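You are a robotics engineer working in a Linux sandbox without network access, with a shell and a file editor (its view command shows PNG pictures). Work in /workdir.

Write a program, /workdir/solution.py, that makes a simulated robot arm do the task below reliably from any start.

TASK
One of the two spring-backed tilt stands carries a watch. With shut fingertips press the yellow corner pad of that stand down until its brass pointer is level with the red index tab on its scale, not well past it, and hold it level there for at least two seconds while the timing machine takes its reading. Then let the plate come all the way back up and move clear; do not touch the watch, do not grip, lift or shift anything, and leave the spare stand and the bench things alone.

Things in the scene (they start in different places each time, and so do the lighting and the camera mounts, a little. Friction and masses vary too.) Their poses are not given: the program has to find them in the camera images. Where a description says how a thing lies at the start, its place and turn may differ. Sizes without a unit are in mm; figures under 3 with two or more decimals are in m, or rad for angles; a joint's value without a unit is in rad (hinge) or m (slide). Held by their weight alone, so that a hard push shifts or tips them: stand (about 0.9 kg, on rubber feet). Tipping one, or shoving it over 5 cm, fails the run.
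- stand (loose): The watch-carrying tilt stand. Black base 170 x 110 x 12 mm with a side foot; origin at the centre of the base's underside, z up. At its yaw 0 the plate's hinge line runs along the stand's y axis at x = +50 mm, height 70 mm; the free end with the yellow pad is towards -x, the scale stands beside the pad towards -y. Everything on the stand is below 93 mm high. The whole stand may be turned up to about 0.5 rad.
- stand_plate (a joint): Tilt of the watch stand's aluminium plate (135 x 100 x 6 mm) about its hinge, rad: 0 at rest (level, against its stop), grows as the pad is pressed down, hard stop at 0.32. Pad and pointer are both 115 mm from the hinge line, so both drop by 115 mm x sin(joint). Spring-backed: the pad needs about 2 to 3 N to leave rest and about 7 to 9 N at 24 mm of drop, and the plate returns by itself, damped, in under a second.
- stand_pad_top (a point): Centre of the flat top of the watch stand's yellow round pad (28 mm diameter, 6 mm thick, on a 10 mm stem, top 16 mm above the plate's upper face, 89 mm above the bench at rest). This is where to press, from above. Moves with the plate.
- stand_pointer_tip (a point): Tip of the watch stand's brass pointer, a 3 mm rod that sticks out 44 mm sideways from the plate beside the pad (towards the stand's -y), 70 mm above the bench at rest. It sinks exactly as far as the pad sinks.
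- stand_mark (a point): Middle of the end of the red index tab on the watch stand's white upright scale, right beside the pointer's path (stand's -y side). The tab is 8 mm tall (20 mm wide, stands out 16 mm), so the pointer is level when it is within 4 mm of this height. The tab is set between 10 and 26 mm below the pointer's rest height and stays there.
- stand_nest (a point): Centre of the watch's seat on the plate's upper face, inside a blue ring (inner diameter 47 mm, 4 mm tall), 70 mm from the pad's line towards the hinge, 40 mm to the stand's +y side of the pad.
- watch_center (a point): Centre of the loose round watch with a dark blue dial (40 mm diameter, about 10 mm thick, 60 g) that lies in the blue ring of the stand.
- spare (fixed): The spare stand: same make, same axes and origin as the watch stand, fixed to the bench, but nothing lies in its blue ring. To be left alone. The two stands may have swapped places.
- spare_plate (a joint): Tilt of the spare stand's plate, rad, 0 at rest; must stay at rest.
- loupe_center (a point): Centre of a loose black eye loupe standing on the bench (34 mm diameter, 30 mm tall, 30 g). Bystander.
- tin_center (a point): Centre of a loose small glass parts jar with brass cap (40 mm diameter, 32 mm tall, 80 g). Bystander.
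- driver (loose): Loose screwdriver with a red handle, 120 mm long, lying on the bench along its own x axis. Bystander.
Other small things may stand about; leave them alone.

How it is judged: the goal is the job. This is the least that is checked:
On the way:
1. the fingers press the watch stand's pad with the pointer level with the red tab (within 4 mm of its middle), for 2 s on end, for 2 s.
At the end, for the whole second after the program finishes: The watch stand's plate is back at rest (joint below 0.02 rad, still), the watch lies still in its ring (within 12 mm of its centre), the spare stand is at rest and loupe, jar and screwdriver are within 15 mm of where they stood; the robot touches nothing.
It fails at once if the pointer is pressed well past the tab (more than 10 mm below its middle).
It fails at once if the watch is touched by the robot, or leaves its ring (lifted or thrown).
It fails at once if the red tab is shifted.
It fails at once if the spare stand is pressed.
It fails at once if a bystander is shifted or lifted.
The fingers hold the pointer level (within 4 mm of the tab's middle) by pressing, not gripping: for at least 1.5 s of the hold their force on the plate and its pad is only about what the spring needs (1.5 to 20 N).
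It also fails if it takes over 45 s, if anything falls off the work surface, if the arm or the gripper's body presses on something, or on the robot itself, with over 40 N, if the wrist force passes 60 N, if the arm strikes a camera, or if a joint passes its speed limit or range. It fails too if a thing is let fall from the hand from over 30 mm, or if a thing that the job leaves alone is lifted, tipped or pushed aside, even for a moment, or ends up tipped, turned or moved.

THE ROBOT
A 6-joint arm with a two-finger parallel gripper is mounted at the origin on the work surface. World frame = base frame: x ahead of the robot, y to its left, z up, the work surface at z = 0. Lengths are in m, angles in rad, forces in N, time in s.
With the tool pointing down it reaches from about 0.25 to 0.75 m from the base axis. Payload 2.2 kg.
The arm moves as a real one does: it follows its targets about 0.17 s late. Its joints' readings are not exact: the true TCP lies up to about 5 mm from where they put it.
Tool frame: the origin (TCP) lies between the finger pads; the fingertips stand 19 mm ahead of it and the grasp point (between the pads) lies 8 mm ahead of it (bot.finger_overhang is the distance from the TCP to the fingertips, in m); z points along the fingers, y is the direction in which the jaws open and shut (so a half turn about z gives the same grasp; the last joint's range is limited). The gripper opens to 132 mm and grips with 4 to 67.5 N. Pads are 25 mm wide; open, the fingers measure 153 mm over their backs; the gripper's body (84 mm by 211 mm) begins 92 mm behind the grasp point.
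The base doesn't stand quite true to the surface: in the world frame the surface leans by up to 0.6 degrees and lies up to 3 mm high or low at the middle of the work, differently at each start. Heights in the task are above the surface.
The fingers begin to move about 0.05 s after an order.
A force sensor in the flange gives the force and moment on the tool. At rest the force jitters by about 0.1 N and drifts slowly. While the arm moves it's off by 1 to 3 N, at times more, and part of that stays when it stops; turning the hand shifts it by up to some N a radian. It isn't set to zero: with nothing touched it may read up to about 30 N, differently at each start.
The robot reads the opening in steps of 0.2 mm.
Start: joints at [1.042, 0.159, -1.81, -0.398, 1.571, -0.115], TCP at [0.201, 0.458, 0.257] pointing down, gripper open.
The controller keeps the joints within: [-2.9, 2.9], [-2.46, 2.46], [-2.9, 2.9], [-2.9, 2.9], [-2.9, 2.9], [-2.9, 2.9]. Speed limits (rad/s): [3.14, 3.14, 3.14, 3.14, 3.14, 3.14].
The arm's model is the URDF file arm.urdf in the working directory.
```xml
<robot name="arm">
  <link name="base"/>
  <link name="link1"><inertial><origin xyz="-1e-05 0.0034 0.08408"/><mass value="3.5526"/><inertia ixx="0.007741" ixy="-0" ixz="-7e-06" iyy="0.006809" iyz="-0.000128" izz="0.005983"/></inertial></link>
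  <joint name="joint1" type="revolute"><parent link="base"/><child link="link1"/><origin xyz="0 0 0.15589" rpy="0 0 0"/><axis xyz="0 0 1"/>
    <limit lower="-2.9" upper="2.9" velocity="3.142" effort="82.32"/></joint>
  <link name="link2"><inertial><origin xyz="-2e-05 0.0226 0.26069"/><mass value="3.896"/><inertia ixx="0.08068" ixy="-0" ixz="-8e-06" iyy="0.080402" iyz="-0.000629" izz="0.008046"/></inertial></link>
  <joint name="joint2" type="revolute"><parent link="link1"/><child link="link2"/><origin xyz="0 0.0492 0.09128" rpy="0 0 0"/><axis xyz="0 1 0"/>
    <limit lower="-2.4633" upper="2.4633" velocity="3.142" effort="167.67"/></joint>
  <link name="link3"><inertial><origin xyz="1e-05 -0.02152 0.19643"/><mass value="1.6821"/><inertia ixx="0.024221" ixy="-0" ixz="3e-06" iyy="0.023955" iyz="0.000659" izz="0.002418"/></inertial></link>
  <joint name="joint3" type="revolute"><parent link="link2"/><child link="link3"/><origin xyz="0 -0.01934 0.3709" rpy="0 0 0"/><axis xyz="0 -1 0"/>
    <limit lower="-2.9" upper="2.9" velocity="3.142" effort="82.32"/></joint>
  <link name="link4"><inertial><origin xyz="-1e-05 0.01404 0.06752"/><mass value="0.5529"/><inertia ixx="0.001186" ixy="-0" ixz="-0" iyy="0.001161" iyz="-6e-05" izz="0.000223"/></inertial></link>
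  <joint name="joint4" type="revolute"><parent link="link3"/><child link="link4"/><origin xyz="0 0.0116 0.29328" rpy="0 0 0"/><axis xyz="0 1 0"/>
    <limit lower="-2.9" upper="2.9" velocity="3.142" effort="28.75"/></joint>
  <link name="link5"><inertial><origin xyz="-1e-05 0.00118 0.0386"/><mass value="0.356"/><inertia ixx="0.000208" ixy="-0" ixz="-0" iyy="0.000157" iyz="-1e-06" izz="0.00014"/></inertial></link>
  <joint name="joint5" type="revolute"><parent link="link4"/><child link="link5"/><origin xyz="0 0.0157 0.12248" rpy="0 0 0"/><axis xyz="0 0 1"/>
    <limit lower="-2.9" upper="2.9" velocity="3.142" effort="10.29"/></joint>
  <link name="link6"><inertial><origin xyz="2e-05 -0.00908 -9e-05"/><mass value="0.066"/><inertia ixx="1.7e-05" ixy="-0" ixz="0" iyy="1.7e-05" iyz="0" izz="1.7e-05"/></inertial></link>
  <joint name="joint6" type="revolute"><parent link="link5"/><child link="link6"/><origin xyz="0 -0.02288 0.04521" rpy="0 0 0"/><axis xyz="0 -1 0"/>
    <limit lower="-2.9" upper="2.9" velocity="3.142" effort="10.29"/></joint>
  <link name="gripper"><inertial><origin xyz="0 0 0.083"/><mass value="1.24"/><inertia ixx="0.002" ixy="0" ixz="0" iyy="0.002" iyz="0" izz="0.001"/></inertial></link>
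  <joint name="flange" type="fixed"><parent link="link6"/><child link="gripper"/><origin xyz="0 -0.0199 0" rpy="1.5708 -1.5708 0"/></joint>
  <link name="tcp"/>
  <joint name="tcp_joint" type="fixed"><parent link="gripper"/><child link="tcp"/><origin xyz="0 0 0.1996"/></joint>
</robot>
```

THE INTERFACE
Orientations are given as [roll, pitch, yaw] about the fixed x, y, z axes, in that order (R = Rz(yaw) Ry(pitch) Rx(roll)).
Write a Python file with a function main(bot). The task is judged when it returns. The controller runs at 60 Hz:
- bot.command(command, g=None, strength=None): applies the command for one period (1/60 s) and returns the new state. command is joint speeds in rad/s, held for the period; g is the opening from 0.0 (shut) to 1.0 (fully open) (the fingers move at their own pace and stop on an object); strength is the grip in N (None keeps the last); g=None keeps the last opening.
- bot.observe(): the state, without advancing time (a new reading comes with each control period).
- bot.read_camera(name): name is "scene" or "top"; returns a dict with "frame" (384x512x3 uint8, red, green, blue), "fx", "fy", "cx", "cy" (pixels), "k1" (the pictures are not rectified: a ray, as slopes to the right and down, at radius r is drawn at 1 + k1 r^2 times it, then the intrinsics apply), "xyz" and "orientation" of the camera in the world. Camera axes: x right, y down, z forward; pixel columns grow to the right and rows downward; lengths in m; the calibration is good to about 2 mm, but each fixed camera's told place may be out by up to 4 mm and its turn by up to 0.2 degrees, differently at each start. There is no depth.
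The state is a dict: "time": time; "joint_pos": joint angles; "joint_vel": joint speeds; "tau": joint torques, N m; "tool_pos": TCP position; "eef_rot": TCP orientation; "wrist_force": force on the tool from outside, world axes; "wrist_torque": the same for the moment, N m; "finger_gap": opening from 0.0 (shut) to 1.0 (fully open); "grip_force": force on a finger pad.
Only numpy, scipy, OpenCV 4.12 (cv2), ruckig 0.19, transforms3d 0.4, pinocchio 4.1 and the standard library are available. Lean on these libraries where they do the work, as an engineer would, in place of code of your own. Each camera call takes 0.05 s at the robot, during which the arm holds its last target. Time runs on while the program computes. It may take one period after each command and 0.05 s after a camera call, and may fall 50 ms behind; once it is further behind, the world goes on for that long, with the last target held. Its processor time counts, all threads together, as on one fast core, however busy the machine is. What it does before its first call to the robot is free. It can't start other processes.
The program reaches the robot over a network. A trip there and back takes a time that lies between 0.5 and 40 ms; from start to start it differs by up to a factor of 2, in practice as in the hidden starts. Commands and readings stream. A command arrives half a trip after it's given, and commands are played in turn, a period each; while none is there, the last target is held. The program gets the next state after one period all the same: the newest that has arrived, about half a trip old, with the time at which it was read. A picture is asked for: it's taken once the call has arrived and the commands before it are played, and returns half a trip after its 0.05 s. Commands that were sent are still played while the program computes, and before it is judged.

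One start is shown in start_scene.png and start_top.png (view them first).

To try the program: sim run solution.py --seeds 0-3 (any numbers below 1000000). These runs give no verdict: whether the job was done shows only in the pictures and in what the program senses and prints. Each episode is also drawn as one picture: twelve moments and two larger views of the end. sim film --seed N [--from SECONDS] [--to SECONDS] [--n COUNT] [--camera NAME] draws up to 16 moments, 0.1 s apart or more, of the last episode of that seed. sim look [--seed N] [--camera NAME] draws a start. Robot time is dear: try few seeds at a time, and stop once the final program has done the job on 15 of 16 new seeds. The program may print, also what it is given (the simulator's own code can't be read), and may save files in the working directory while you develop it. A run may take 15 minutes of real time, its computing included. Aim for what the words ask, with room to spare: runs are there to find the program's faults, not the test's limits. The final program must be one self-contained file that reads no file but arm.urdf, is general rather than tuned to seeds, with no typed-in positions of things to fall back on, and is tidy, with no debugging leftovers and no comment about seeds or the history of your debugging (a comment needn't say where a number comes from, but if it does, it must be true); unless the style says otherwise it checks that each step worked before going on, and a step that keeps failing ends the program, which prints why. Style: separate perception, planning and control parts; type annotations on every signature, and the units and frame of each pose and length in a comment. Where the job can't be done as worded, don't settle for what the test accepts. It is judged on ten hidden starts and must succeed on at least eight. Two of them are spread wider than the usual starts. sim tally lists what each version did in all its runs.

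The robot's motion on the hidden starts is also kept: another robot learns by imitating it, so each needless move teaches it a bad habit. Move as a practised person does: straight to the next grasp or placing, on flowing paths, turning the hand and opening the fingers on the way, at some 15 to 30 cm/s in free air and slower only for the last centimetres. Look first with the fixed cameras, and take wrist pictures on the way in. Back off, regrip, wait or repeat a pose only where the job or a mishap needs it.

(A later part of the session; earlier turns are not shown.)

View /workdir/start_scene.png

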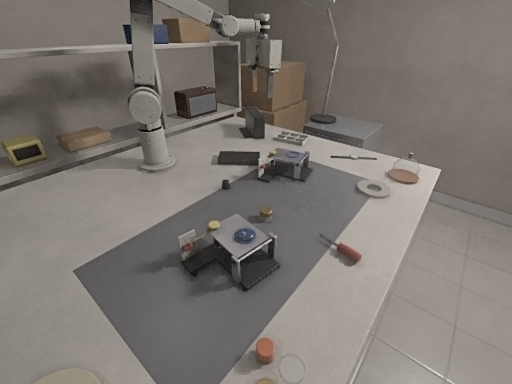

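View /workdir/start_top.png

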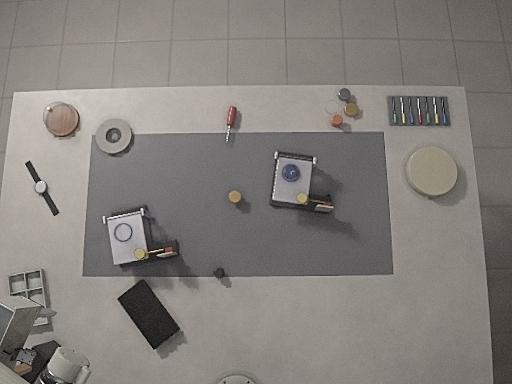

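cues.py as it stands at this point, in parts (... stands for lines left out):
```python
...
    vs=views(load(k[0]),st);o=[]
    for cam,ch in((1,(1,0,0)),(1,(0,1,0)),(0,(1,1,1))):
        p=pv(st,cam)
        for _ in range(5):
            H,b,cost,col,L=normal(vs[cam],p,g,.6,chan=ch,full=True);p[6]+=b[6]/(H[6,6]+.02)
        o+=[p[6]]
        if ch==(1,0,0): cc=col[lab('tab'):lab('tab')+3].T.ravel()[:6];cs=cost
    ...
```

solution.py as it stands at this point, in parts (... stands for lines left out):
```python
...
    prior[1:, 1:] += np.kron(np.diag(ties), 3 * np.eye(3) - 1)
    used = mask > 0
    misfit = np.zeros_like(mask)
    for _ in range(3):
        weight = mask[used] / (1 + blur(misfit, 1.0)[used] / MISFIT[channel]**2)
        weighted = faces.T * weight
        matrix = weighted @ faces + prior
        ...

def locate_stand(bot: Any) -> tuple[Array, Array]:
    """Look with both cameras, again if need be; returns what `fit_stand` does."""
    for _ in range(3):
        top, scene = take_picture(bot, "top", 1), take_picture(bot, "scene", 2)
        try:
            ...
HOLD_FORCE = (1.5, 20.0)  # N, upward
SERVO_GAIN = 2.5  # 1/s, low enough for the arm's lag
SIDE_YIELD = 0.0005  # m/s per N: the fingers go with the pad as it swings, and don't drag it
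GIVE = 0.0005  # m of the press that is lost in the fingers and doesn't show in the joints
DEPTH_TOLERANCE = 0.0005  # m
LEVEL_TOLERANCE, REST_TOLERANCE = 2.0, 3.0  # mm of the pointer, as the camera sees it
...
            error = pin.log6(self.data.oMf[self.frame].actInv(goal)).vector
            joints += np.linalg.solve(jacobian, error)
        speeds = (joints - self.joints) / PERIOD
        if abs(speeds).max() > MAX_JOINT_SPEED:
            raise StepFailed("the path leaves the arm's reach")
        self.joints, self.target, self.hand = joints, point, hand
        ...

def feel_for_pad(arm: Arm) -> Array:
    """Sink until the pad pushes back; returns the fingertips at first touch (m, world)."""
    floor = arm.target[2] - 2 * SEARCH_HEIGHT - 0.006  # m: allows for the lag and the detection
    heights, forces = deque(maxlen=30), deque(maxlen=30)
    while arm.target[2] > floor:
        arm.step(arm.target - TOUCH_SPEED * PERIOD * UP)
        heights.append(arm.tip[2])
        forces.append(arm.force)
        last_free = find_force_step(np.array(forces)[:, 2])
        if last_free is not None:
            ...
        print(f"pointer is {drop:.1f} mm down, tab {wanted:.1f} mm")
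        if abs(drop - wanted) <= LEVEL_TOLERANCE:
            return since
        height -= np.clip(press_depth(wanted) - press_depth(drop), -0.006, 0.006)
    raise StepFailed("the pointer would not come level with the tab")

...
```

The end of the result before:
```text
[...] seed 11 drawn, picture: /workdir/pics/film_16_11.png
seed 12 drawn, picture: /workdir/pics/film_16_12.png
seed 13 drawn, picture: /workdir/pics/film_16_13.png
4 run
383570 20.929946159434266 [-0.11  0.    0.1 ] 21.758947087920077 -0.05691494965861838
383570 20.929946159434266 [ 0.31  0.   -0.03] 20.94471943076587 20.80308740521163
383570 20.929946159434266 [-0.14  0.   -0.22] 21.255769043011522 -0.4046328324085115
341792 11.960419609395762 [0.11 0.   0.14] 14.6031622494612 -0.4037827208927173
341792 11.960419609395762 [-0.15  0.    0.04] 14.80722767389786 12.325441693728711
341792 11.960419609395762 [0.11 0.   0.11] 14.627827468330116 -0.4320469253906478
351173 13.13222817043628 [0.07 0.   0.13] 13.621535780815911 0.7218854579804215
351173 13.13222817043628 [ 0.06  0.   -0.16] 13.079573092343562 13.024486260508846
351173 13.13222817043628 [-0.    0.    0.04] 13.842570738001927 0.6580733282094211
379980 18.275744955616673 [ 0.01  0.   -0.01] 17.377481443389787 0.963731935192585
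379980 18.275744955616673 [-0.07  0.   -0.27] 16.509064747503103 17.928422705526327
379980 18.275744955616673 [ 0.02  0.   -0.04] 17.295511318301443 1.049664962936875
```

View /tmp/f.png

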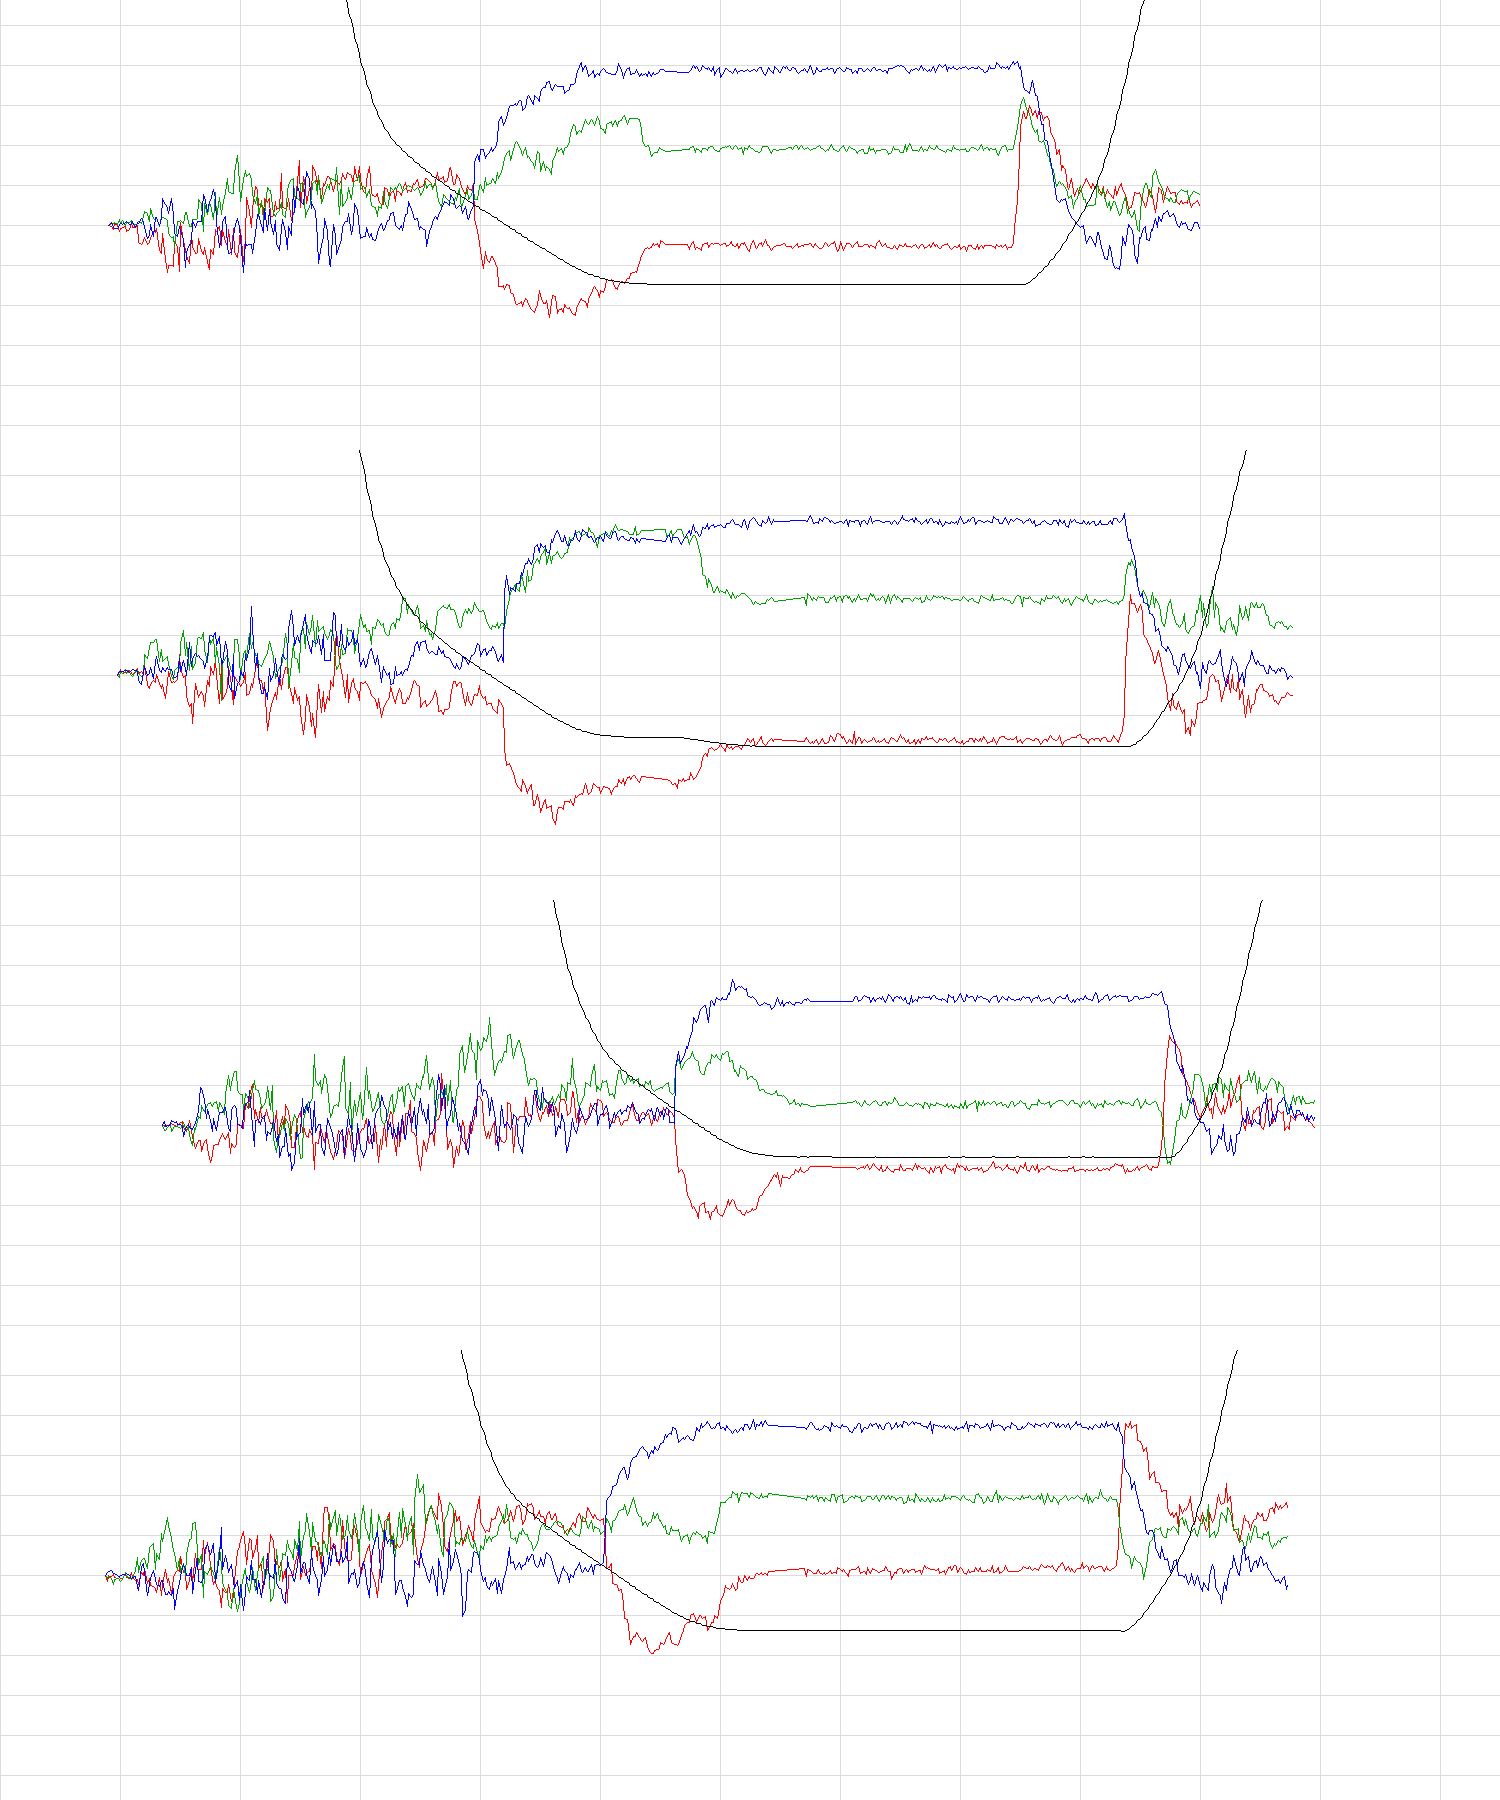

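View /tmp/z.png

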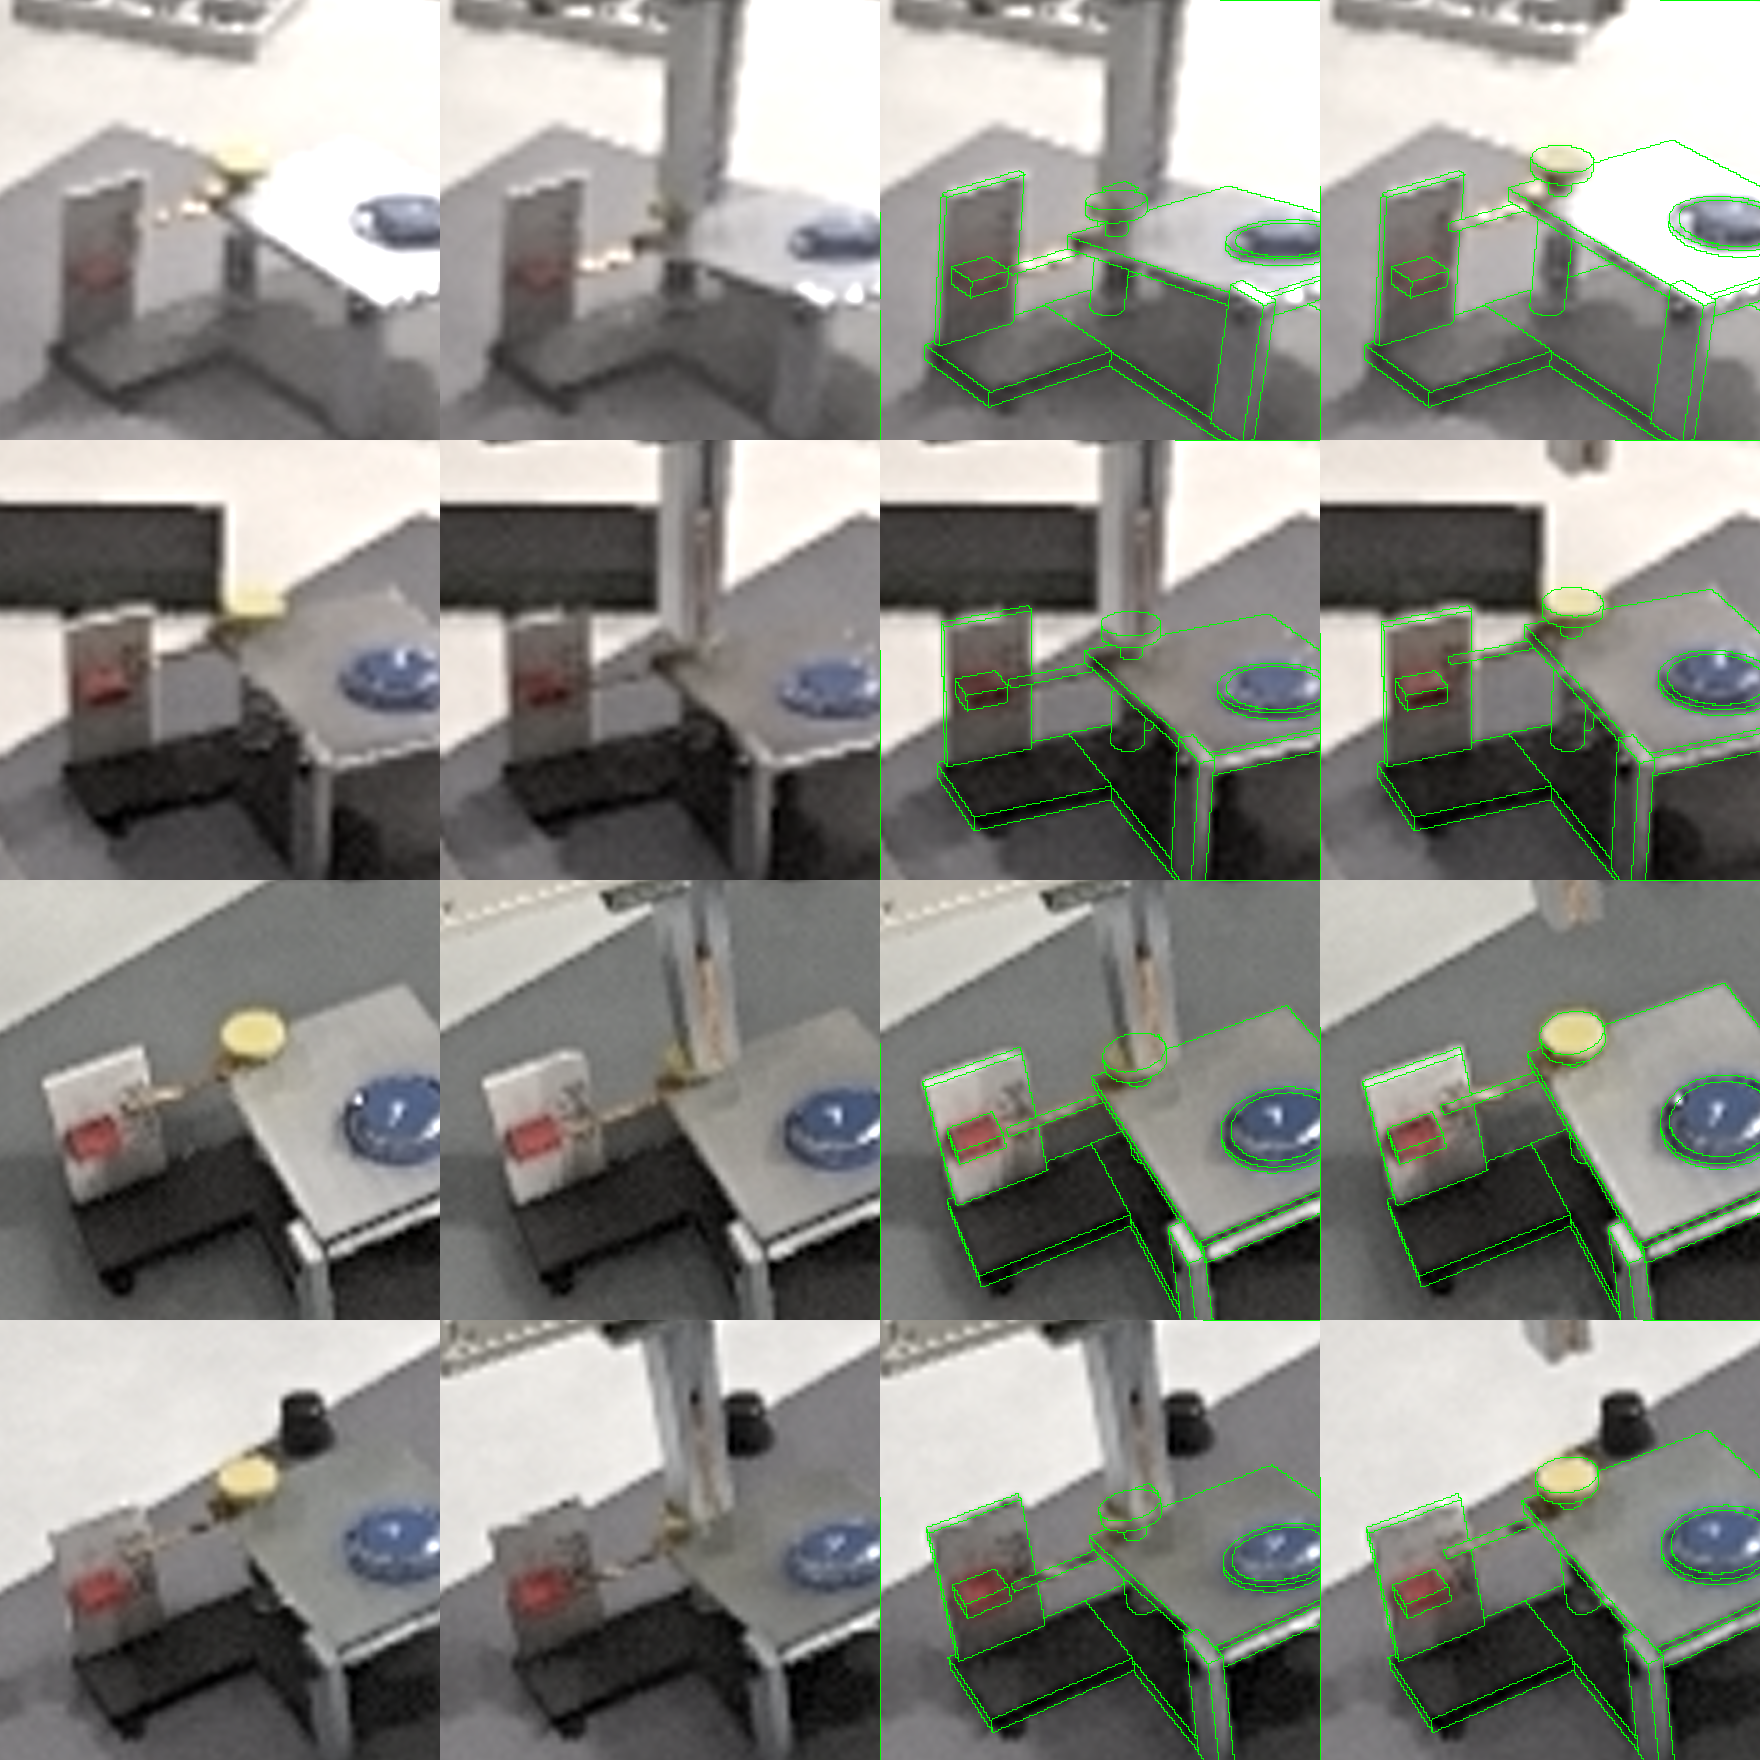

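```bash
cd /workdir; python - <<'E'
s=open('solution.py').read()
def rep(a,b):
    global s
    assert s.count(a)==1,a
    s=s.replace(a,b)
rep("GIVE = 0.0005  # m of the press that is lost in the fingers and doesn't show in the joints","GIVE = 0.001  # m of the fingertips' travel, by the joints' readings, that the pad doesn't get\nMAX_CORRECTION = 0.006  # m of depth on the strength of one picture")
rep('''    floor = arm.target[2] - 2 * SEARCH_HEIGHT - 0.006  # m: allows for the lag and the detection
''','''    ceiling = arm.target[2]  # m, world
    floor = ceiling - 2 * SEARCH_HEIGHT
''')
rep('''        heights.append(arm.tip[2])
''','''        if arm.tip[2] > ceiling:  # the lagging arm is still slowing down, and the force is noisy
            continue
        heights.append(arm.tip[2])
''')
rep("    while arm.target[2] > floor:","    while arm.tip[2] > floor and arm.target[2] > floor - SEARCH_HEIGHT / 2:")
rep('''    for _ in range(3):
        press_to''','''    for _ in range(5):
        press_to''')
rep("np.clip(press_depth(wanted) - press_depth(drop), -0.006, 0.006)","np.clip(press_depth(wanted) - press_depth(drop), -MAX_CORRECTION, MAX_CORRECTION)")
rep("if abs(speeds).max() > MAX_JOINT_SPEED:","if not (abs(speeds) < MAX_JOINT_SPEED).all():")
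rep("    while arm.tip[2] > floor and arm.target[2] > floor - SEARCH_HEIGHT / 2:","    while arm.target[2] > floor:")
rep("floor = ceiling - 2 * SEARCH_HEIGHT\n","floor = ceiling - 2 * SEARCH_HEIGHT - 0.004  # m, world: the target leads the arm\n")
open('solution.py','w').write(s)
E
cat > ft.py <<'E'
import solution as S,pickle,glob,numpy as np
for f in glob.glob('data/r*.pkl'):
    L,P=pickle.load(open(f,'rb'))
    if not L: continue
    z=np.array([s['tool_pos'][2] for _,s in L]);F=np.array([s['wrist_force'][2] for _,s in L]);v=np.array([abs(c).max() for c,_ in L])
    k0=[k for k in range(100,len(L)) if z[k]-z[k+5]<.0023 and z[k]<.14][0];o=[]
    for th in(.8,1.,1.2,1.4,1.6,1.8,2.,2.4):
        S.TOUCH_STEP=th
        for k in range(k0+1,len(L)):
            a=max(k0,k-30);r=S.find_force_step(F[a:k])
            if r is not None: o.append((a+r-k0,k-a-r));break
    print(f,o)
E
python ft.py; sim film --seed 13 --from 7 --to 8 --n 1; awk 'length>100' solution.py; cat solution.py
```

```text
picture: /workdir/pics/part_0_13.png
"""Press the watch stand's pad until its pointer is level with the red tab, hold, and let go.

Perception fits a solid model of the stand to the two fixed cameras, which gives the pad's place
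and the tab's depth. The press is measured from the height at which the fingers feel the pad, and
the plate's tilt is checked in the scene camera during the hold and after the release.

Frames
  world: the robot's base frame, z up.
  stand: origin at the centre of the base's underside, z up, hinge at +x, scale towards -y.
Units: m, rad, N and s, except for the stand's model and its fit, which are in mm and rad.
"""
from __future__ import annotations

from collections import deque
from collections.abc import Iterator, Sequence
from dataclasses import dataclass
from typing import Any

import cv2
import numpy as np
import pinocchio as pin
from ruckig import InputParameter, Ruckig, Trajectory
from scipy.interpolate import BPoly
from scipy.spatial.transform import Rotation, Slerp
from scipy.special import softmax
from transforms3d.euler import euler2mat

Array = np.ndarray
MM = 1e-3  # m


class StepFailed(Exception):
    """A step did not work; the message says why."""


# ------------------------------------------------------------------------------------------------
# The stand's model: mm, stand frame, plate at rest. Sizes that the task does not give were
# measured by fitting the model to camera pictures.
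# ------------------------------------------------------------------------------------------------

HINGE = np.array([50.0, 0.0, 70.0])
PAD_TOP = np.array([-65.0, -32.3, 89.0])
NEST = PAD_TOP + [70.0, 40.0, -16.0]
PAD_RADIUS = 14.0
POINTER_ARM = 115.0  # from the hinge line to the pointer
MAX_TILT = 0.32  # rad
TAB_DROP_RANGE = (10.0, 26.0)  # tab's middle below the pointer's rest height


@dataclass(frozen=True)
class Solid:
    """An upright convex prism; `corners` holds the lower ring, then the upper (mm, stand frame)."""

    name: str
    corners: Array
    on_plate: bool


def prism(name: str, outline: Array, z: tuple[float, float], on_plate: bool) -> Solid:
    return Solid(name, np.vstack([np.c_[outline, np.full(len(outline), h)] for h in z]), on_plate)


def box(name: str, x: tuple[float, float], y: tuple[float, float], z: tuple[float, float],
        on_plate: bool = False) -> Solid:
    outline = np.array([[x[0], y[0]], [x[1], y[0]], [x[1], y[1]], [x[0], y[1]]])
    return prism(name, outline, z, on_plate)


def disc(name: str, centre: Array, radius: float, z: tuple[float, float],
         on_plate: bool = False) -> Solid:
    angle = np.linspace(0.0, 2 * np.pi, 20, endpoint=False)
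    return prism(name, centre[:2] + radius * np.c_[np.cos(angle), np.sin(angle)], z, on_plate)


SOLIDS = (  # in drawing order: later ones hide earlier ones
    box("base", (-85, 85), (-55, 55), (2.6, 10.3)),
    box("foot", (-84.2, -34.2), (-125, -55), (2.6, 10.3)),
    box("stop", (-80.7, -71.7), (-28.3, -15.3), (12, 67)),
    disc("spring", PAD_TOP, 8, (12, 67)),
    box("far_post", (40.4, 60.5), (53, 59.2), (12, 79.8)),
    box("scale", (-81.3, -77.6), (-122, -79.3), (12, 87.8)),
    box("tab", (-76.5, -61.2), (-117.7, -97.7), (66, 74)),  # at zero drop
    box("pointer", (-66.3, -63.7), (-94.5, -50), (69.4, 72), True),
    box("plate", (-79.1, 50.9), (-50, 50), (67, 73), True),
    box("hinge", (50.9, 53.6), (-50, 50), (67, 76), True),
    disc("ring", NEST, 26.5, (73, 76.1), True),
    disc("seat", NEST, 22.3, (76, 76.1), True),
    disc("stem", PAD_TOP, 5, (73, 83), True),
    disc("pad", PAD_TOP, PAD_RADIUS, (83, 89), True),
    box("near_post", (40.4, 60.5), (-59.2, -53), (12, 79.8)),
)
ORDER = {solid.name: i for i, solid in enumerate(SOLIDS)}
LABELS = 1 + 3 * len(SOLIDS)  # the background, then each solid's top, flank and x face

# A stand's state is a vector: its origin (mm, world), its roll, pitch and yaw (rad, world), the
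# tab's drop (mm) and the plate's tilt (rad).
X, Y, Z, ROLL, PITCH, YAW, DROP, TILT = range(8)


def top_label(name: str) -> int:
    return 1 + 3 * ORDER[name]


def tilted(points: Array, tilt: float) -> Array:
    """Where points on the plate (mm, stand frame) go when it is pressed down by `tilt` (rad)."""
    return (points - HINGE) @ euler2mat(0.0, -tilt, 0.0).T + HINGE


def to_world(stand: Array, points: Array) -> Array:
    """Points in the stand frame (mm) as points in the world (m)."""
    return (points @ euler2mat(*stand[ROLL:YAW + 1]).T + stand[:3]) * MM


# ------------------------------------------------------------------------------------------------
# Perception
# ------------------------------------------------------------------------------------------------

SEARCH_X, SEARCH_Y = (0.15, 0.85), (-0.6, 0.6)  # m, world: the part of the bench searched
SEARCH_CELL = 3.0  # mm
MIN_STAND_SCORE = 4.0  # chroma levels
MIN_DIAL_BLUE = 6.0  # chroma levels
MATCH_UNIT, MIN_TAB_MATCH = 3.0, 20.0  # of a scan's match: one unit of log-likelihood; the least
RED_OFFSET, RED_SPREAD = 1.2, 1.5  # mm: the tab's red lies high, as its top is the best lit face
LENS_BLUR = (0.47, 1.86, 1.86)  # px: the cameras' own blur of Y, Cr, Cb
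MISFIT = (3.0, 0.35, 0.35)  # levels of Y, Cr, Cb at which a pixel's weight is halved
NOISE = (6.0, 2.8, 2.8)  # levels of Y, Cr, Cb, with room for the model's errors
PROBE = np.array([0.7, 0.7, 0.7, 0.008, 0.008, 0.008, 0.7, 0.008])  # mm, rad: difference steps
FIT_STAGES = ((2.5, 1.0), (1.4, 2.0), (0.9, 3.0), (0.6, 3.0))  # blur (px), and gain worth a step
STRIDE = 1.3  # the robust weights make plain Gauss-Newton steps fall short
CAMERA_ERROR = 3.0  # mm: spread of the shift that a camera's calibration gives the stand


@dataclass(frozen=True)
class Picture:
    """A YCrCb picture with its camera's calibration."""

    ycc: Array
    position: Array  # m, world
    rotation: Array  # camera axes in the world
    focal: Array  # px
    centre: Array  # px
    k1: float

    def project(self, points: Array) -> Array:
        """World points (m) as pixel columns and rows."""
        local = (points - self.position) @ self.rotation
        slope = local[..., :2] / local[..., 2:]
        return slope * (1 + self.k1 * (slope**2).sum(-1, keepdims=True)) * self.focal + self.centre


def take_picture(bot: Any, camera: str, count: int) -> Picture:
    """The mean of `count` frames of a fixed camera."""
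    shots = [bot.read_camera(camera) for _ in range(count)]
    rgb = np.mean([shot["frame"] for shot in shots], axis=0, dtype=np.float32)
    told = shots[0]
    return Picture(cv2.cvtColor(rgb, cv2.COLOR_RGB2YCrCb), np.asarray(told["xyz"]),
                   euler2mat(*told["orientation"]), np.array([told["fx"], told["fy"]]),
                   np.array([told["cx"], told["cy"]]), told["k1"])


def blur(image: Array, sigma: float) -> Array:
    return cv2.GaussianBlur(image, (0, 0), sigma)


def band_mean(plan: Array, inner: float, outer: float) -> Array:
    """The mean of a plan view over a ring (radii in mm) about each cell."""
    reach = int(outer / SEARCH_CELL) + 1
    radius = np.hypot(*np.mgrid[-reach:reach + 1, -reach:reach + 1]) * SEARCH_CELL
    kernel = ((radius >= inner) & (radius <= outer)).astype(np.float32)
    return cv2.filter2D(plan, -1, kernel / kernel.sum())


def find_watch_stand(top: Picture) -> Array:
    """A rough state of the stand that has a yellow pad, a brass pointer and a blue dial."""
    grid = np.stack(np.meshgrid(np.arange(*SEARCH_X, SEARCH_CELL * MM),
                                np.arange(*SEARCH_Y, SEARCH_CELL * MM),
                                [(PAD_TOP[2] + NEST[2]) / 2 * MM], indexing="ij"), -1)[:, :, 0]
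    plan = cv2.remap(top.ycc, top.project(grid).astype(np.float32), None, cv2.INTER_LINEAR,
                     borderMode=cv2.BORDER_REPLICATE)
    _, red, blue = cv2.split(plan - cv2.blur(plan, (45, 45)))
    dial = band_mean(blue, 0, 12)
    marks = ((dial, (NEST - PAD_TOP)[:2]), (band_mean(red - blue, 0, 6), np.array([0.0, -45.0])))

    best, stand = 0.0, np.zeros(8)
    for yaw in np.arange(-1.0, 1.01, 0.04):
        turn = euler2mat(0.0, 0.0, yaw)[:2, :2]
        score = np.maximum(-blue, 0)
        for response, offset in marks:
            row, column = turn @ offset / SEARCH_CELL
            shift = np.array([[1, 0, -column], [0, 1, -row]])
            score *= np.maximum(cv2.warpAffine(response, shift, response.shape[::-1]), 0)
        cell = np.unravel_index(score.argmax(), score.shape)
        nest = np.rint(cell + turn @ marks[0][1] / SEARCH_CELL).astype(int)
        if score[cell] > best and dial[tuple(nest)] > MIN_DIAL_BLUE:
            best = score[cell]
            stand[[X, Y]] = grid[cell][:2] / MM - turn @ PAD_TOP[:2]
            stand[YAW] = yaw
    if np.cbrt(best) < MIN_STAND_SCORE:
        raise StepFailed("no stand with a watch is seen in the top camera")
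    stand[DROP] = np.mean(TAB_DROP_RANGE)
    return stand


@dataclass(frozen=True)
class Shading:
    """The model's faces fitted to one channel of a picture."""

    faces: Array  # each face's share of each pixel
    seen: Array  # per pixel
    levels: Array  # per face
    residual: Array  # per pixel
    weight: Array  # per pixel
    matrix: Array  # of the normal equations for the levels


class StandView:
    """The window of a picture that holds the stand, and the model drawn into that window.

    Each face of the model takes the colour that fits best, and only fine detail is compared, so
    that the lighting and the background need not be known.
    """

    def __init__(self, picture: Picture, stand: Array, framed: Sequence[Solid] = SOLIDS) -> None:
        self.picture = picture
        outline = picture.project(to_world(stand, np.vstack([s.corners for s in framed])))
        self.corner = np.maximum(outline.min(0) - 8, 0).astype(int)  # px
        end = (outline.max(0) + 9).astype(int)
        self.channels = cv2.split(picture.ycc[self.corner[1]:end[1], self.corner[0]:end[0]])
        if min(end - self.corner) < 16 or not self.channels:
            raise StepFailed("the stand lies outside a camera's picture")
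        self.shape = self.channels[0].shape
        pixel = np.linalg.norm(picture.position / MM - stand[:3]) / picture.focal[0]  # mm
        self.zoom = int(np.clip(round(pixel / 0.7), 3, 6))
        first_bin = np.arange(np.prod(self.shape)).reshape(self.shape) * LABELS
        self.first_bin = first_bin.repeat(self.zoom, 0).repeat(self.zoom, 1)
        self.usable = np.ones(self.shape, np.float32)

    def ignore(self, points: Array) -> None:
        """Leave out the pixels within the outline of `points` (m, world)."""
        pixels = np.rint(self.picture.project(points) - self.corner).astype(np.int32)
        cv2.fillConvexPoly(self.usable, cv2.convexHull(pixels), 0.0)

    def draw(self, stand: Array) -> Array:
        """The face label of each sub-pixel of the window."""
        eye = (self.picture.position / MM - stand[:3]) @ euler2mat(*stand[ROLL:YAW + 1])
        solids = list(SOLIDS)
        if eye[0] < SOLIDS[ORDER["scale"]].corners[:, 0].max():
            solids.insert(ORDER["pointer"], solids.pop(ORDER["scale"]))
        sizes = [len(s.corners) for s in solids]
        points = np.vstack([s.corners for s in solids])
        on_plate = np.repeat([s.on_plate for s in solids], sizes)
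        points[on_plate] = tilted(points[on_plate], stand[TILT])
        points[np.repeat([s.name == "tab" for s in solids], sizes), 2] -= stand[DROP]
        pixels = (self.picture.project(to_world(stand, points)) - self.corner + 0.5) * self.zoom
        pixels = np.rint((pixels - 0.5) * 16).astype(np.int32)

        labels = np.zeros(self.first_bin.shape, np.uint8)
        for solid, corners in zip(solids, np.split(pixels, np.cumsum(sizes))):
            label = top_label(solid.name)
            cv2.fillConvexPoly(labels, cv2.convexHull(corners), label + 1, shift=4)
            if solid.name == "pointer":  # too thin to show separate faces
                continue
            if len(corners) == 8 and not solid.corners[0, 0] <= eye[0] <= solid.corners[1, 0]:
                face = [1, 2, 6, 5] if eye[0] > solid.corners[1, 0] else [0, 3, 7, 4]
                cv2.fillConvexPoly(labels, corners[face], label + 2, shift=4)
            cv2.fillConvexPoly(labels, corners[len(corners) // 2:], label, shift=4)
        return labels

    def shade(self, stand: Array, scale: float) -> tuple[Array, list[Shading]]:
        """The pixels compared, and each channel's fit to them; `scale` is a blur in px."""
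        bins = np.bincount((self.first_bin + self.draw(stand)).ravel(),
                           minlength=np.prod(self.shape) * LABELS)
        cover = bins.astype(np.float32).reshape(*self.shape, LABELS) / self.zoom**2
        mask = cv2.dilate((cover[..., 0] < 0.99).astype(np.uint8), np.ones((5, 5))) * self.usable
        mask *= np.clip(1 - 3 * blur(cover[..., top_label("seat")], 0.7), 0, 1)  # not the watch
        used = mask > 0
        faces = [detail(blur(cover, LENS_BLUR[c]), c, scale)[used].astype(float) for c in (0, 1)]
        return used, [fit_shading(faces[min(c, 1)], detail(image, c, scale)[used], mask, c)
                      for c, image in enumerate(self.channels)]

    def scan(self, stand: Array, entry: int, values: Array, scale: float) -> Array:
        """How much detail the model explains in Y, Cr and Cb, for each value of one entry."""
        trial, matches = stand.copy(), []
        for value in values:
            trial[entry] = value
            matches.append([np.log((level**2 + fit.seen**2) / (level**2 + fit.residual**2)).sum()
                            for level, fit in zip(MISFIT, self.shade(trial, scale)[1])])
        return np.array(matches).T

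    def normal_equations(self, stand: Array, free: list[int], scale: float) -> tuple[Array, Array]:
        """Gauss-Newton matrix and right side for the `free` entries of the state."""
        used, fits = self.shade(stand, scale)
        probes = [(self.draw(stand + step), self.draw(stand - step))
                  for step in np.diag(PROBE)[free]]
        matrix, right = np.zeros((len(free), len(free))), np.zeros(len(free))
        for c, fit in enumerate(fits):
            palette = np.pad(fit.levels, (0, 256 - LABELS)).astype(np.float32)
            change = np.dstack([cv2.resize(cv2.LUT(more, palette) - cv2.LUT(less, palette),
                                           self.shape[::-1], interpolation=cv2.INTER_AREA)
                                for more, less in probes])
            change = detail(blur(change, LENS_BLUR[c]), c, scale)
            jacobian = change[used].reshape(-1, len(free)) / (2 * PROBE[free])
            weighted = jacobian.T * fit.weight / NOISE[c]**2
            shared = (jacobian.T * fit.weight) @ fit.faces / NOISE[c]
            matrix += weighted @ jacobian - shared @ np.linalg.solve(fit.matrix, shared.T)
< truncated lines 307-329 >
...       weight = mask[used] / (1 + blur(misfit, 1.0)[used] / MISFIT[channel]**2)
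        weighted = faces.T * weight
        matrix = weighted @ faces + prior
        levels = np.linalg.solve(matrix, weighted @ seen)
        residual = seen - faces @ levels
        misfit[used] = residual**2
    return Shading(faces, seen, levels, residual, weight, matrix)


def measure_tab(scene: Picture, as_seen: Array) -> float:
    """The tab's drop (mm): its red says about where it is, and its edges in luma say just where."""
    low, high = TAB_DROP_RANGE
    drops = np.arange(low - 6, high + 5, 0.75)
    view = StandView(scene, as_seen, [SOLIDS[ORDER["scale"]]])
    luma, red, _ = view.scan(as_seen, DROP, drops, 0.6)
    peak = int(red.argmax())
    if peak in (0, len(drops) - 1) or np.ptp(red) < MIN_TAB_MATCH:
        raise StepFailed("the red tab is not seen on its scale")
    by_red = np.average(drops, weights=softmax(red / MATCH_UNIT)) + RED_OFFSET
    belief = luma / MATCH_UNIT - ((drops - by_red) / RED_SPREAD)**2 / 2
    possible = (drops >= low) & (drops <= high)
    return float(np.average(drops[possible], weights=softmax(belief[possible])))


def fit_stand(top: Picture, scene: Picture, rough: Array) -> tuple[Array, Array]:
    """The stand's state in the world, and as the scene camera sees it through its own error."""
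    views = [StandView(picture, rough) for picture in (top, scene)]
    free = [X, Y, Z, ROLL, PITCH, YAW, DROP]
    # The unknowns are the free entries, then a shift (mm, world) for each camera.
    as_seen = np.zeros((2, 8, 13))
    as_seen[:, :7, :7] = np.eye(7)
    as_seen[0, :3, 7:10] = as_seen[1, :3, 10:13] = np.eye(3)
    expected = np.r_[rough[free], np.zeros(6)]
    trust = np.array([100, 100, 3, 0.005, 0.005, 1, 20] + [CAMERA_ERROR] * 6) ** -2.0

    unknowns = expected.copy()
    for scale, enough in FIT_STAGES:
        for _ in range(8):
            matrix, right = np.diag(trust), trust * (expected - unknowns)
            for view, mapping in zip(views, as_seen):
                view_matrix, view_right = view.normal_equations(mapping @ unknowns, free, scale)
                matrix += mapping[free].T @ view_matrix @ mapping[free]
                right += mapping[free].T @ view_right
            step = np.linalg.solve(matrix, right)
            unknowns += STRIDE * step
            if step @ matrix @ step < enough:
                break

    if abs(unknowns[7:]).max() > 4 * CAMERA_ERROR:
        raise StepFailed("the two cameras disagree about where the stand is")
    unknowns[DROP] = measure_tab(scene, as_seen[1] @ unknowns)
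    return np.r_[unknowns[free], 0.0], as_seen[1] @ unknowns


def locate_stand(bot: Any) -> tuple[Array, Array]:
    """Look with both cameras, again if need be; returns what `fit_stand` does."""
    for _ in range(3):
        top, scene = take_picture(bot, "top", 1), take_picture(bot, "scene", 2)
        try:
            return fit_stand(top, scene, find_watch_stand(top))
        except StepFailed as failure:
            reason = failure
    raise reason


def measure_drop(bot: Any, as_seen: Array, fingers_on_pad: bool) -> float:
    """How far the scene camera shows the pointer below its rest (mm)."""
    view = StandView(take_picture(bot, "scene", 2), as_seen)
    if fingers_on_pad:
        fingers = disc("fingers", PAD_TOP, 26, (PAD_TOP[2] - as_seen[DROP] - 3, 200))
        view.ignore(to_world(as_seen, fingers.corners))
    stand, tilts = as_seen.copy(), np.linspace(0.0, MAX_TILT, 12)
    stand[TILT] = tilts[view.scan(stand, TILT, tilts, 0.8).sum(0).argmax()]
    for scale in (0.8, 0.8, 0.6, 0.6):
        matrix, right = view.normal_equations(stand, [TILT], scale)
        stand[TILT] += right[0] / matrix[0, 0]
    return float(POINTER_ARM * np.sin(stand[TILT]))


# ------------------------------------------------------------------------------------------------
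# Planning: paths are of the point midway between the shut fingertips (m, world)
# ------------------------------------------------------------------------------------------------

PERIOD = 1 / 60  # s
TRAVEL_SPEED, TOUCH_SPEED, RELEASE_SPEED = 0.28, 0.02, 0.04  # m/s
ACCELERATION, JERK = 0.5, 2.5  # m/s^2, m/s^3
SEARCH_HEIGHT = 0.016  # m: the pad is felt for from this far above its seen height to as far below
ARCH = 0.10  # m: how far above its end the approach aims before it curves down
CLEAR_HEIGHT = 0.07  # m above the pad, at the end
UP = np.array([0.0, 0.0, 1.0])
# The flat fingertips cover the pad's rim on the hinge side. That rim is the pad's highest point as
# it tilts, so the lever arm is known even if the fingers land some mm off. mm, stand frame.
AIM = PAD_TOP + [7.0, 0.0, 0.0]
RIM = PAD_TOP + [PAD_RADIUS, 0.0, 0.0]


def travel(length: float, speed: float, start_speed: float = 0.0, end_speed: float = 0.0) -> Array:
    """Distance covered (m) after each period of a jerk-limited move; speeds in m/s."""
    request, trajectory = InputParameter(1), Trajectory(1)
    request.current_position, request.current_velocity = [0.0], [start_speed]
    request.target_position, request.target_velocity = [length], [end_speed]
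    request.max_velocity = [speed]
    request.max_acceleration, request.max_jerk = [ACCELERATION], [JERK]
    Ruckig(1).calculate(request, trajectory)
    times = np.arange(1, np.ceil(trajectory.duration / PERIOD) + 1) * PERIOD
    return np.array([trajectory.at_time(t)[0][0] for t in times])


def line(start: Array, end: Array, speed: float, start_speed: float = 0.0,
         end_speed: float = 0.0) -> Array:
    """One point per period on a straight move."""
    length = np.linalg.norm(end - start)
    return start + np.outer(travel(length, speed, start_speed, end_speed) / length, end - start)


def plan_approach(start: Array, hand: Array, stand: Array) -> Iterator[tuple[Array, Array]]:
    """A point and the hand's rotation matrix (world) per period, ending in a sink onto the pad."""
    end = to_world(stand, AIM) + SEARCH_HEIGHT * UP
    controls = [start, (start + end + ARCH * UP) / 2, end + ARCH * UP, end + ARCH / 2 * UP, end]
    curve = BPoly(np.array(controls)[:, None], [0, 1])(np.linspace(0, 1, 2000))
    arc = np.r_[0, np.cumsum(np.linalg.norm(np.diff(curve, axis=0), axis=1))]
    distance = travel(arc[-1], TRAVEL_SPEED, end_speed=TOUCH_SPEED)
    points = np.column_stack([np.interp(distance, arc, axis) for axis in curve.T])
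    turn = Slerp([0, 1], Rotation.from_matrix([hand, euler2mat(np.pi, 0.0, stand[YAW])]))
    share = np.minimum(distance / (arc[-1] - SEARCH_HEIGHT), 1.0)
    return zip(points, turn(np.clip(share**2 * (3 - 2 * share), 0, 1)).as_matrix())


def plan_release(start: Array, touch: Array) -> Array:
    """One point per period: ease the pad back up to `touch`, then rise clear without a stop."""
    ease = line(start, touch, RELEASE_SPEED, end_speed=RELEASE_SPEED)
    return np.vstack([ease, line(ease[-1], touch + CLEAR_HEIGHT * UP, TRAVEL_SPEED, RELEASE_SPEED)])


def press_depth(drop: float) -> float:
    """How far below first touch (m) the fingertips go to sink the pointer by `drop` (mm)."""
    return (RIM[2] - tilted(RIM, np.arcsin(drop / POINTER_ARM))[2]) * MM


# ------------------------------------------------------------------------------------------------
# Control
# ------------------------------------------------------------------------------------------------

MAX_JOINT_SPEED = 2.0  # rad/s
SHUT = 0.03  # share of the full opening
TOUCH_STEP = 1.8  # N: rise in the upward force that marks the pad
HOLD_FORCE = (1.5, 20.0)  # N, upward
SERVO_GAIN = 2.5  # 1/s, low enough for the arm's lag
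SIDE_YIELD = 0.0005  # m/s per N: the fingers go with the pad as it swings, and don't drag it
GIVE = 0.001  # m of the fingertips' travel, by the joints' readings, that the pad doesn't get
MAX_CORRECTION = 0.006  # m of depth on the strength of one picture
DEPTH_TOLERANCE = 0.0005  # m
LEVEL_TOLERANCE, REST_TOLERANCE = 2.0, 3.0  # mm of the pointer, as the camera sees it
HOLD_TIME, SETTLE_TIME = 2.6, 0.25  # s


class Arm:
    """Steers the shut fingertips by sending joint speeds."""

    def __init__(self, bot: Any, model: pin.Model) -> None:
        self.bot, self.model, self.data = bot, model, model.createData()
        self.frame = model.getFrameId("tcp")
        self.state = bot.observe()
        self.joints = np.array(self.state["joint_pos"])  # rad, as commanded
        self.target = self.tip  # m, world, as commanded
        self.hand = euler2mat(*self.state["eef_rot"])  # world, as commanded
        self.free_force = np.array(self.state["wrist_force"])  # N, world, with nothing touched

    @property
    def tip(self) -> Array:
        """The fingertips by the joints' readings (m, world)."""
        along_fingers = euler2mat(*self.state["eef_rot"])[:, 2]
        return self.state["tool_pos"] + self.bot.finger_overhang * along_fingers

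    @property
    def force(self) -> Array:
        """The force on the tool (N, world)."""
        return self.state["wrist_force"] - self.free_force

    def step(self, point: Array, hand: Array | None = None) -> None:
        """Spend one period moving the target to `point` (m, world) and turning it to `hand`."""
        hand = self.hand if hand is None else hand
        goal = pin.SE3(hand, point - self.bot.finger_overhang * hand[:, 2])
        joints = self.joints.copy()
        for _ in range(2):
            jacobian = pin.computeFrameJacobian(self.model, self.data, joints, self.frame)
            pin.framesForwardKinematics(self.model, self.data, joints)
            error = pin.log6(self.data.oMf[self.frame].actInv(goal)).vector
            joints += np.linalg.solve(jacobian, error)
        speeds = (joints - self.joints) / PERIOD
        if not (abs(speeds) < MAX_JOINT_SPEED).all():
            raise StepFailed("the path leaves the arm's reach")
        self.joints, self.target, self.hand = joints, point, hand
        self.state = self.bot.command(speeds, g=0.0)

    def follow(self, points: Array) -> None:
        """Pass through `points` (m, world), one per period."""
        for point in points:
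            self.step(point)

    def wait(self, seconds: float) -> None:
        self.follow(np.tile(self.target, (round(seconds / PERIOD), 1)))


def approach(arm: Arm, stand: Array) -> None:
    """Travel to just above the pad, shutting the fingers and turning the hand on the way."""
    for point, hand in plan_approach(arm.target, arm.hand, stand):
        arm.step(point, hand)
    if arm.state["finger_gap"] > SHUT:
        raise StepFailed("the fingers did not shut")


def find_force_step(upward: Array) -> int | None:
    """The index of the last reading (N) before a lasting rise, if there is one."""
    count = len(upward)
    splits = np.arange(8, count - 1)
    if not len(splits):
        return None
    rise = np.array([upward[k:].mean() - upward[:k].mean() for k in splits])
    best = np.argmax(rise * np.sqrt(splits * (count - splits)))
    lasting = count - splits[best] >= 5
    return int(splits[best]) - 1 if lasting and rise[best] > TOUCH_STEP else None


def feel_for_pad(arm: Arm) -> Array:
    """Sink until the pad pushes back; returns the fingertips at first touch (m, world)."""
    ceiling = arm.target[2]  # m, world
    floor = ceiling - 2 * SEARCH_HEIGHT - 0.004  # m, world: the target leads the arm
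    heights, forces = deque(maxlen=30), deque(maxlen=30)
    while arm.target[2] > floor:
        arm.step(arm.target - TOUCH_SPEED * PERIOD * UP)
        if arm.tip[2] > ceiling:  # the lagging arm is still slowing down, and the force is noisy
            continue
        heights.append(arm.tip[2])
        forces.append(arm.force)
        last_free = find_force_step(np.array(forces)[:, 2])
        if last_free is not None:
            arm.free_force = arm.free_force + np.mean(list(forces)[:last_free + 1], axis=0)
            return np.r_[arm.target[:2], heights[last_free]]
    raise StepFailed("the pad was not felt where it was seen")


def press_to(arm: Arm, height: float) -> None:
    """Bring the fingertips to `height` (m, world) against the spring."""
    for _ in range(round(4.0 / PERIOD)):
        error = height - arm.tip[2]
        if abs(error) < DEPTH_TOLERANCE:
            arm.wait(SETTLE_TIME)
            return
        if np.linalg.norm(arm.force) > HOLD_FORCE[1]:
            raise StepFailed("the pad resists more than its spring would")
        sink = np.clip(SERVO_GAIN * error, -TOUCH_SPEED, TOUCH_SPEED)
        arm.step(arm.target + PERIOD * np.r_[SIDE_YIELD * arm.force[:2], sink])
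    raise StepFailed("the fingers did not reach the depth of the press")


def level_pointer(arm: Arm, touch: Array, as_seen: Array) -> float:
    """Press until the camera shows the pointer at the tab; returns since when (s) it has been."""
    wanted = as_seen[DROP]  # mm
    height = touch[2] - press_depth(wanted) - GIVE  # m, world
    for _ in range(5):
        press_to(arm, height)
        since = arm.state["time"]
        drop = measure_drop(arm.bot, as_seen, fingers_on_pad=True)
        print(f"pointer is {drop:.1f} mm down, tab {wanted:.1f} mm")
        if abs(drop - wanted) <= LEVEL_TOLERANCE:
            return since
        height -= np.clip(press_depth(wanted) - press_depth(drop), -MAX_CORRECTION, MAX_CORRECTION)
    raise StepFailed("the pointer would not come level with the tab")


def hold(arm: Arm, since: float) -> None:
    """Keep still until the pointer has been level for the hold time from `since` (s)."""
    while arm.state["time"] < since + HOLD_TIME:
        arm.step(arm.target)
        if not HOLD_FORCE[0] < arm.force[2] < HOLD_FORCE[1]:
            raise StepFailed(f"the force on the pad became {arm.force[2]:.1f} N in the hold")


def check_rest(arm: Arm, as_seen: Array) -> None:
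    """See that the plate has come back up."""
    for _ in range(3):
        arm.wait(SETTLE_TIME)
        drop = measure_drop(arm.bot, as_seen, fingers_on_pad=False)
        if abs(drop) < REST_TOLERANCE:
            print(f"plate is back at rest, pointer {drop:.1f} mm down")
            return
    raise StepFailed("the plate did not come back to rest")


def take_reading(bot: Any, model: pin.Model) -> None:
    """The whole job. Whatever happens at the pad, the fingers leave it upwards."""
    stand, as_seen = locate_stand(bot)
    arm = Arm(bot, model)
    approach(arm, stand)
    touch = arm.target  # m, world: stands in for the first touch until that is felt
    try:
        touch = feel_for_pad(arm)
        hold(arm, level_pointer(arm, touch, as_seen))
    finally:
        arm.follow(plan_release(arm.target, touch))
    check_rest(arm, as_seen)


def main(bot: Any) -> None:
    cv2.setNumThreads(1)
    try:
        take_reading(bot, pin.buildModelFromUrdf("arm.urdf"))
    except StepFailed as failure:
        print(f"stopped: {failure}")
Traceback (most recent call last):
  File "/workdir/ft.py", line 6, in <module>
    k0=[k for k in range(100,len(L)) if z[k]-z[k+5]<.0023 and z[k]<.14][0];o=[]
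                                             ~^^^^^
IndexError: index 577 is out of bounds for axis 0 with size 577
```

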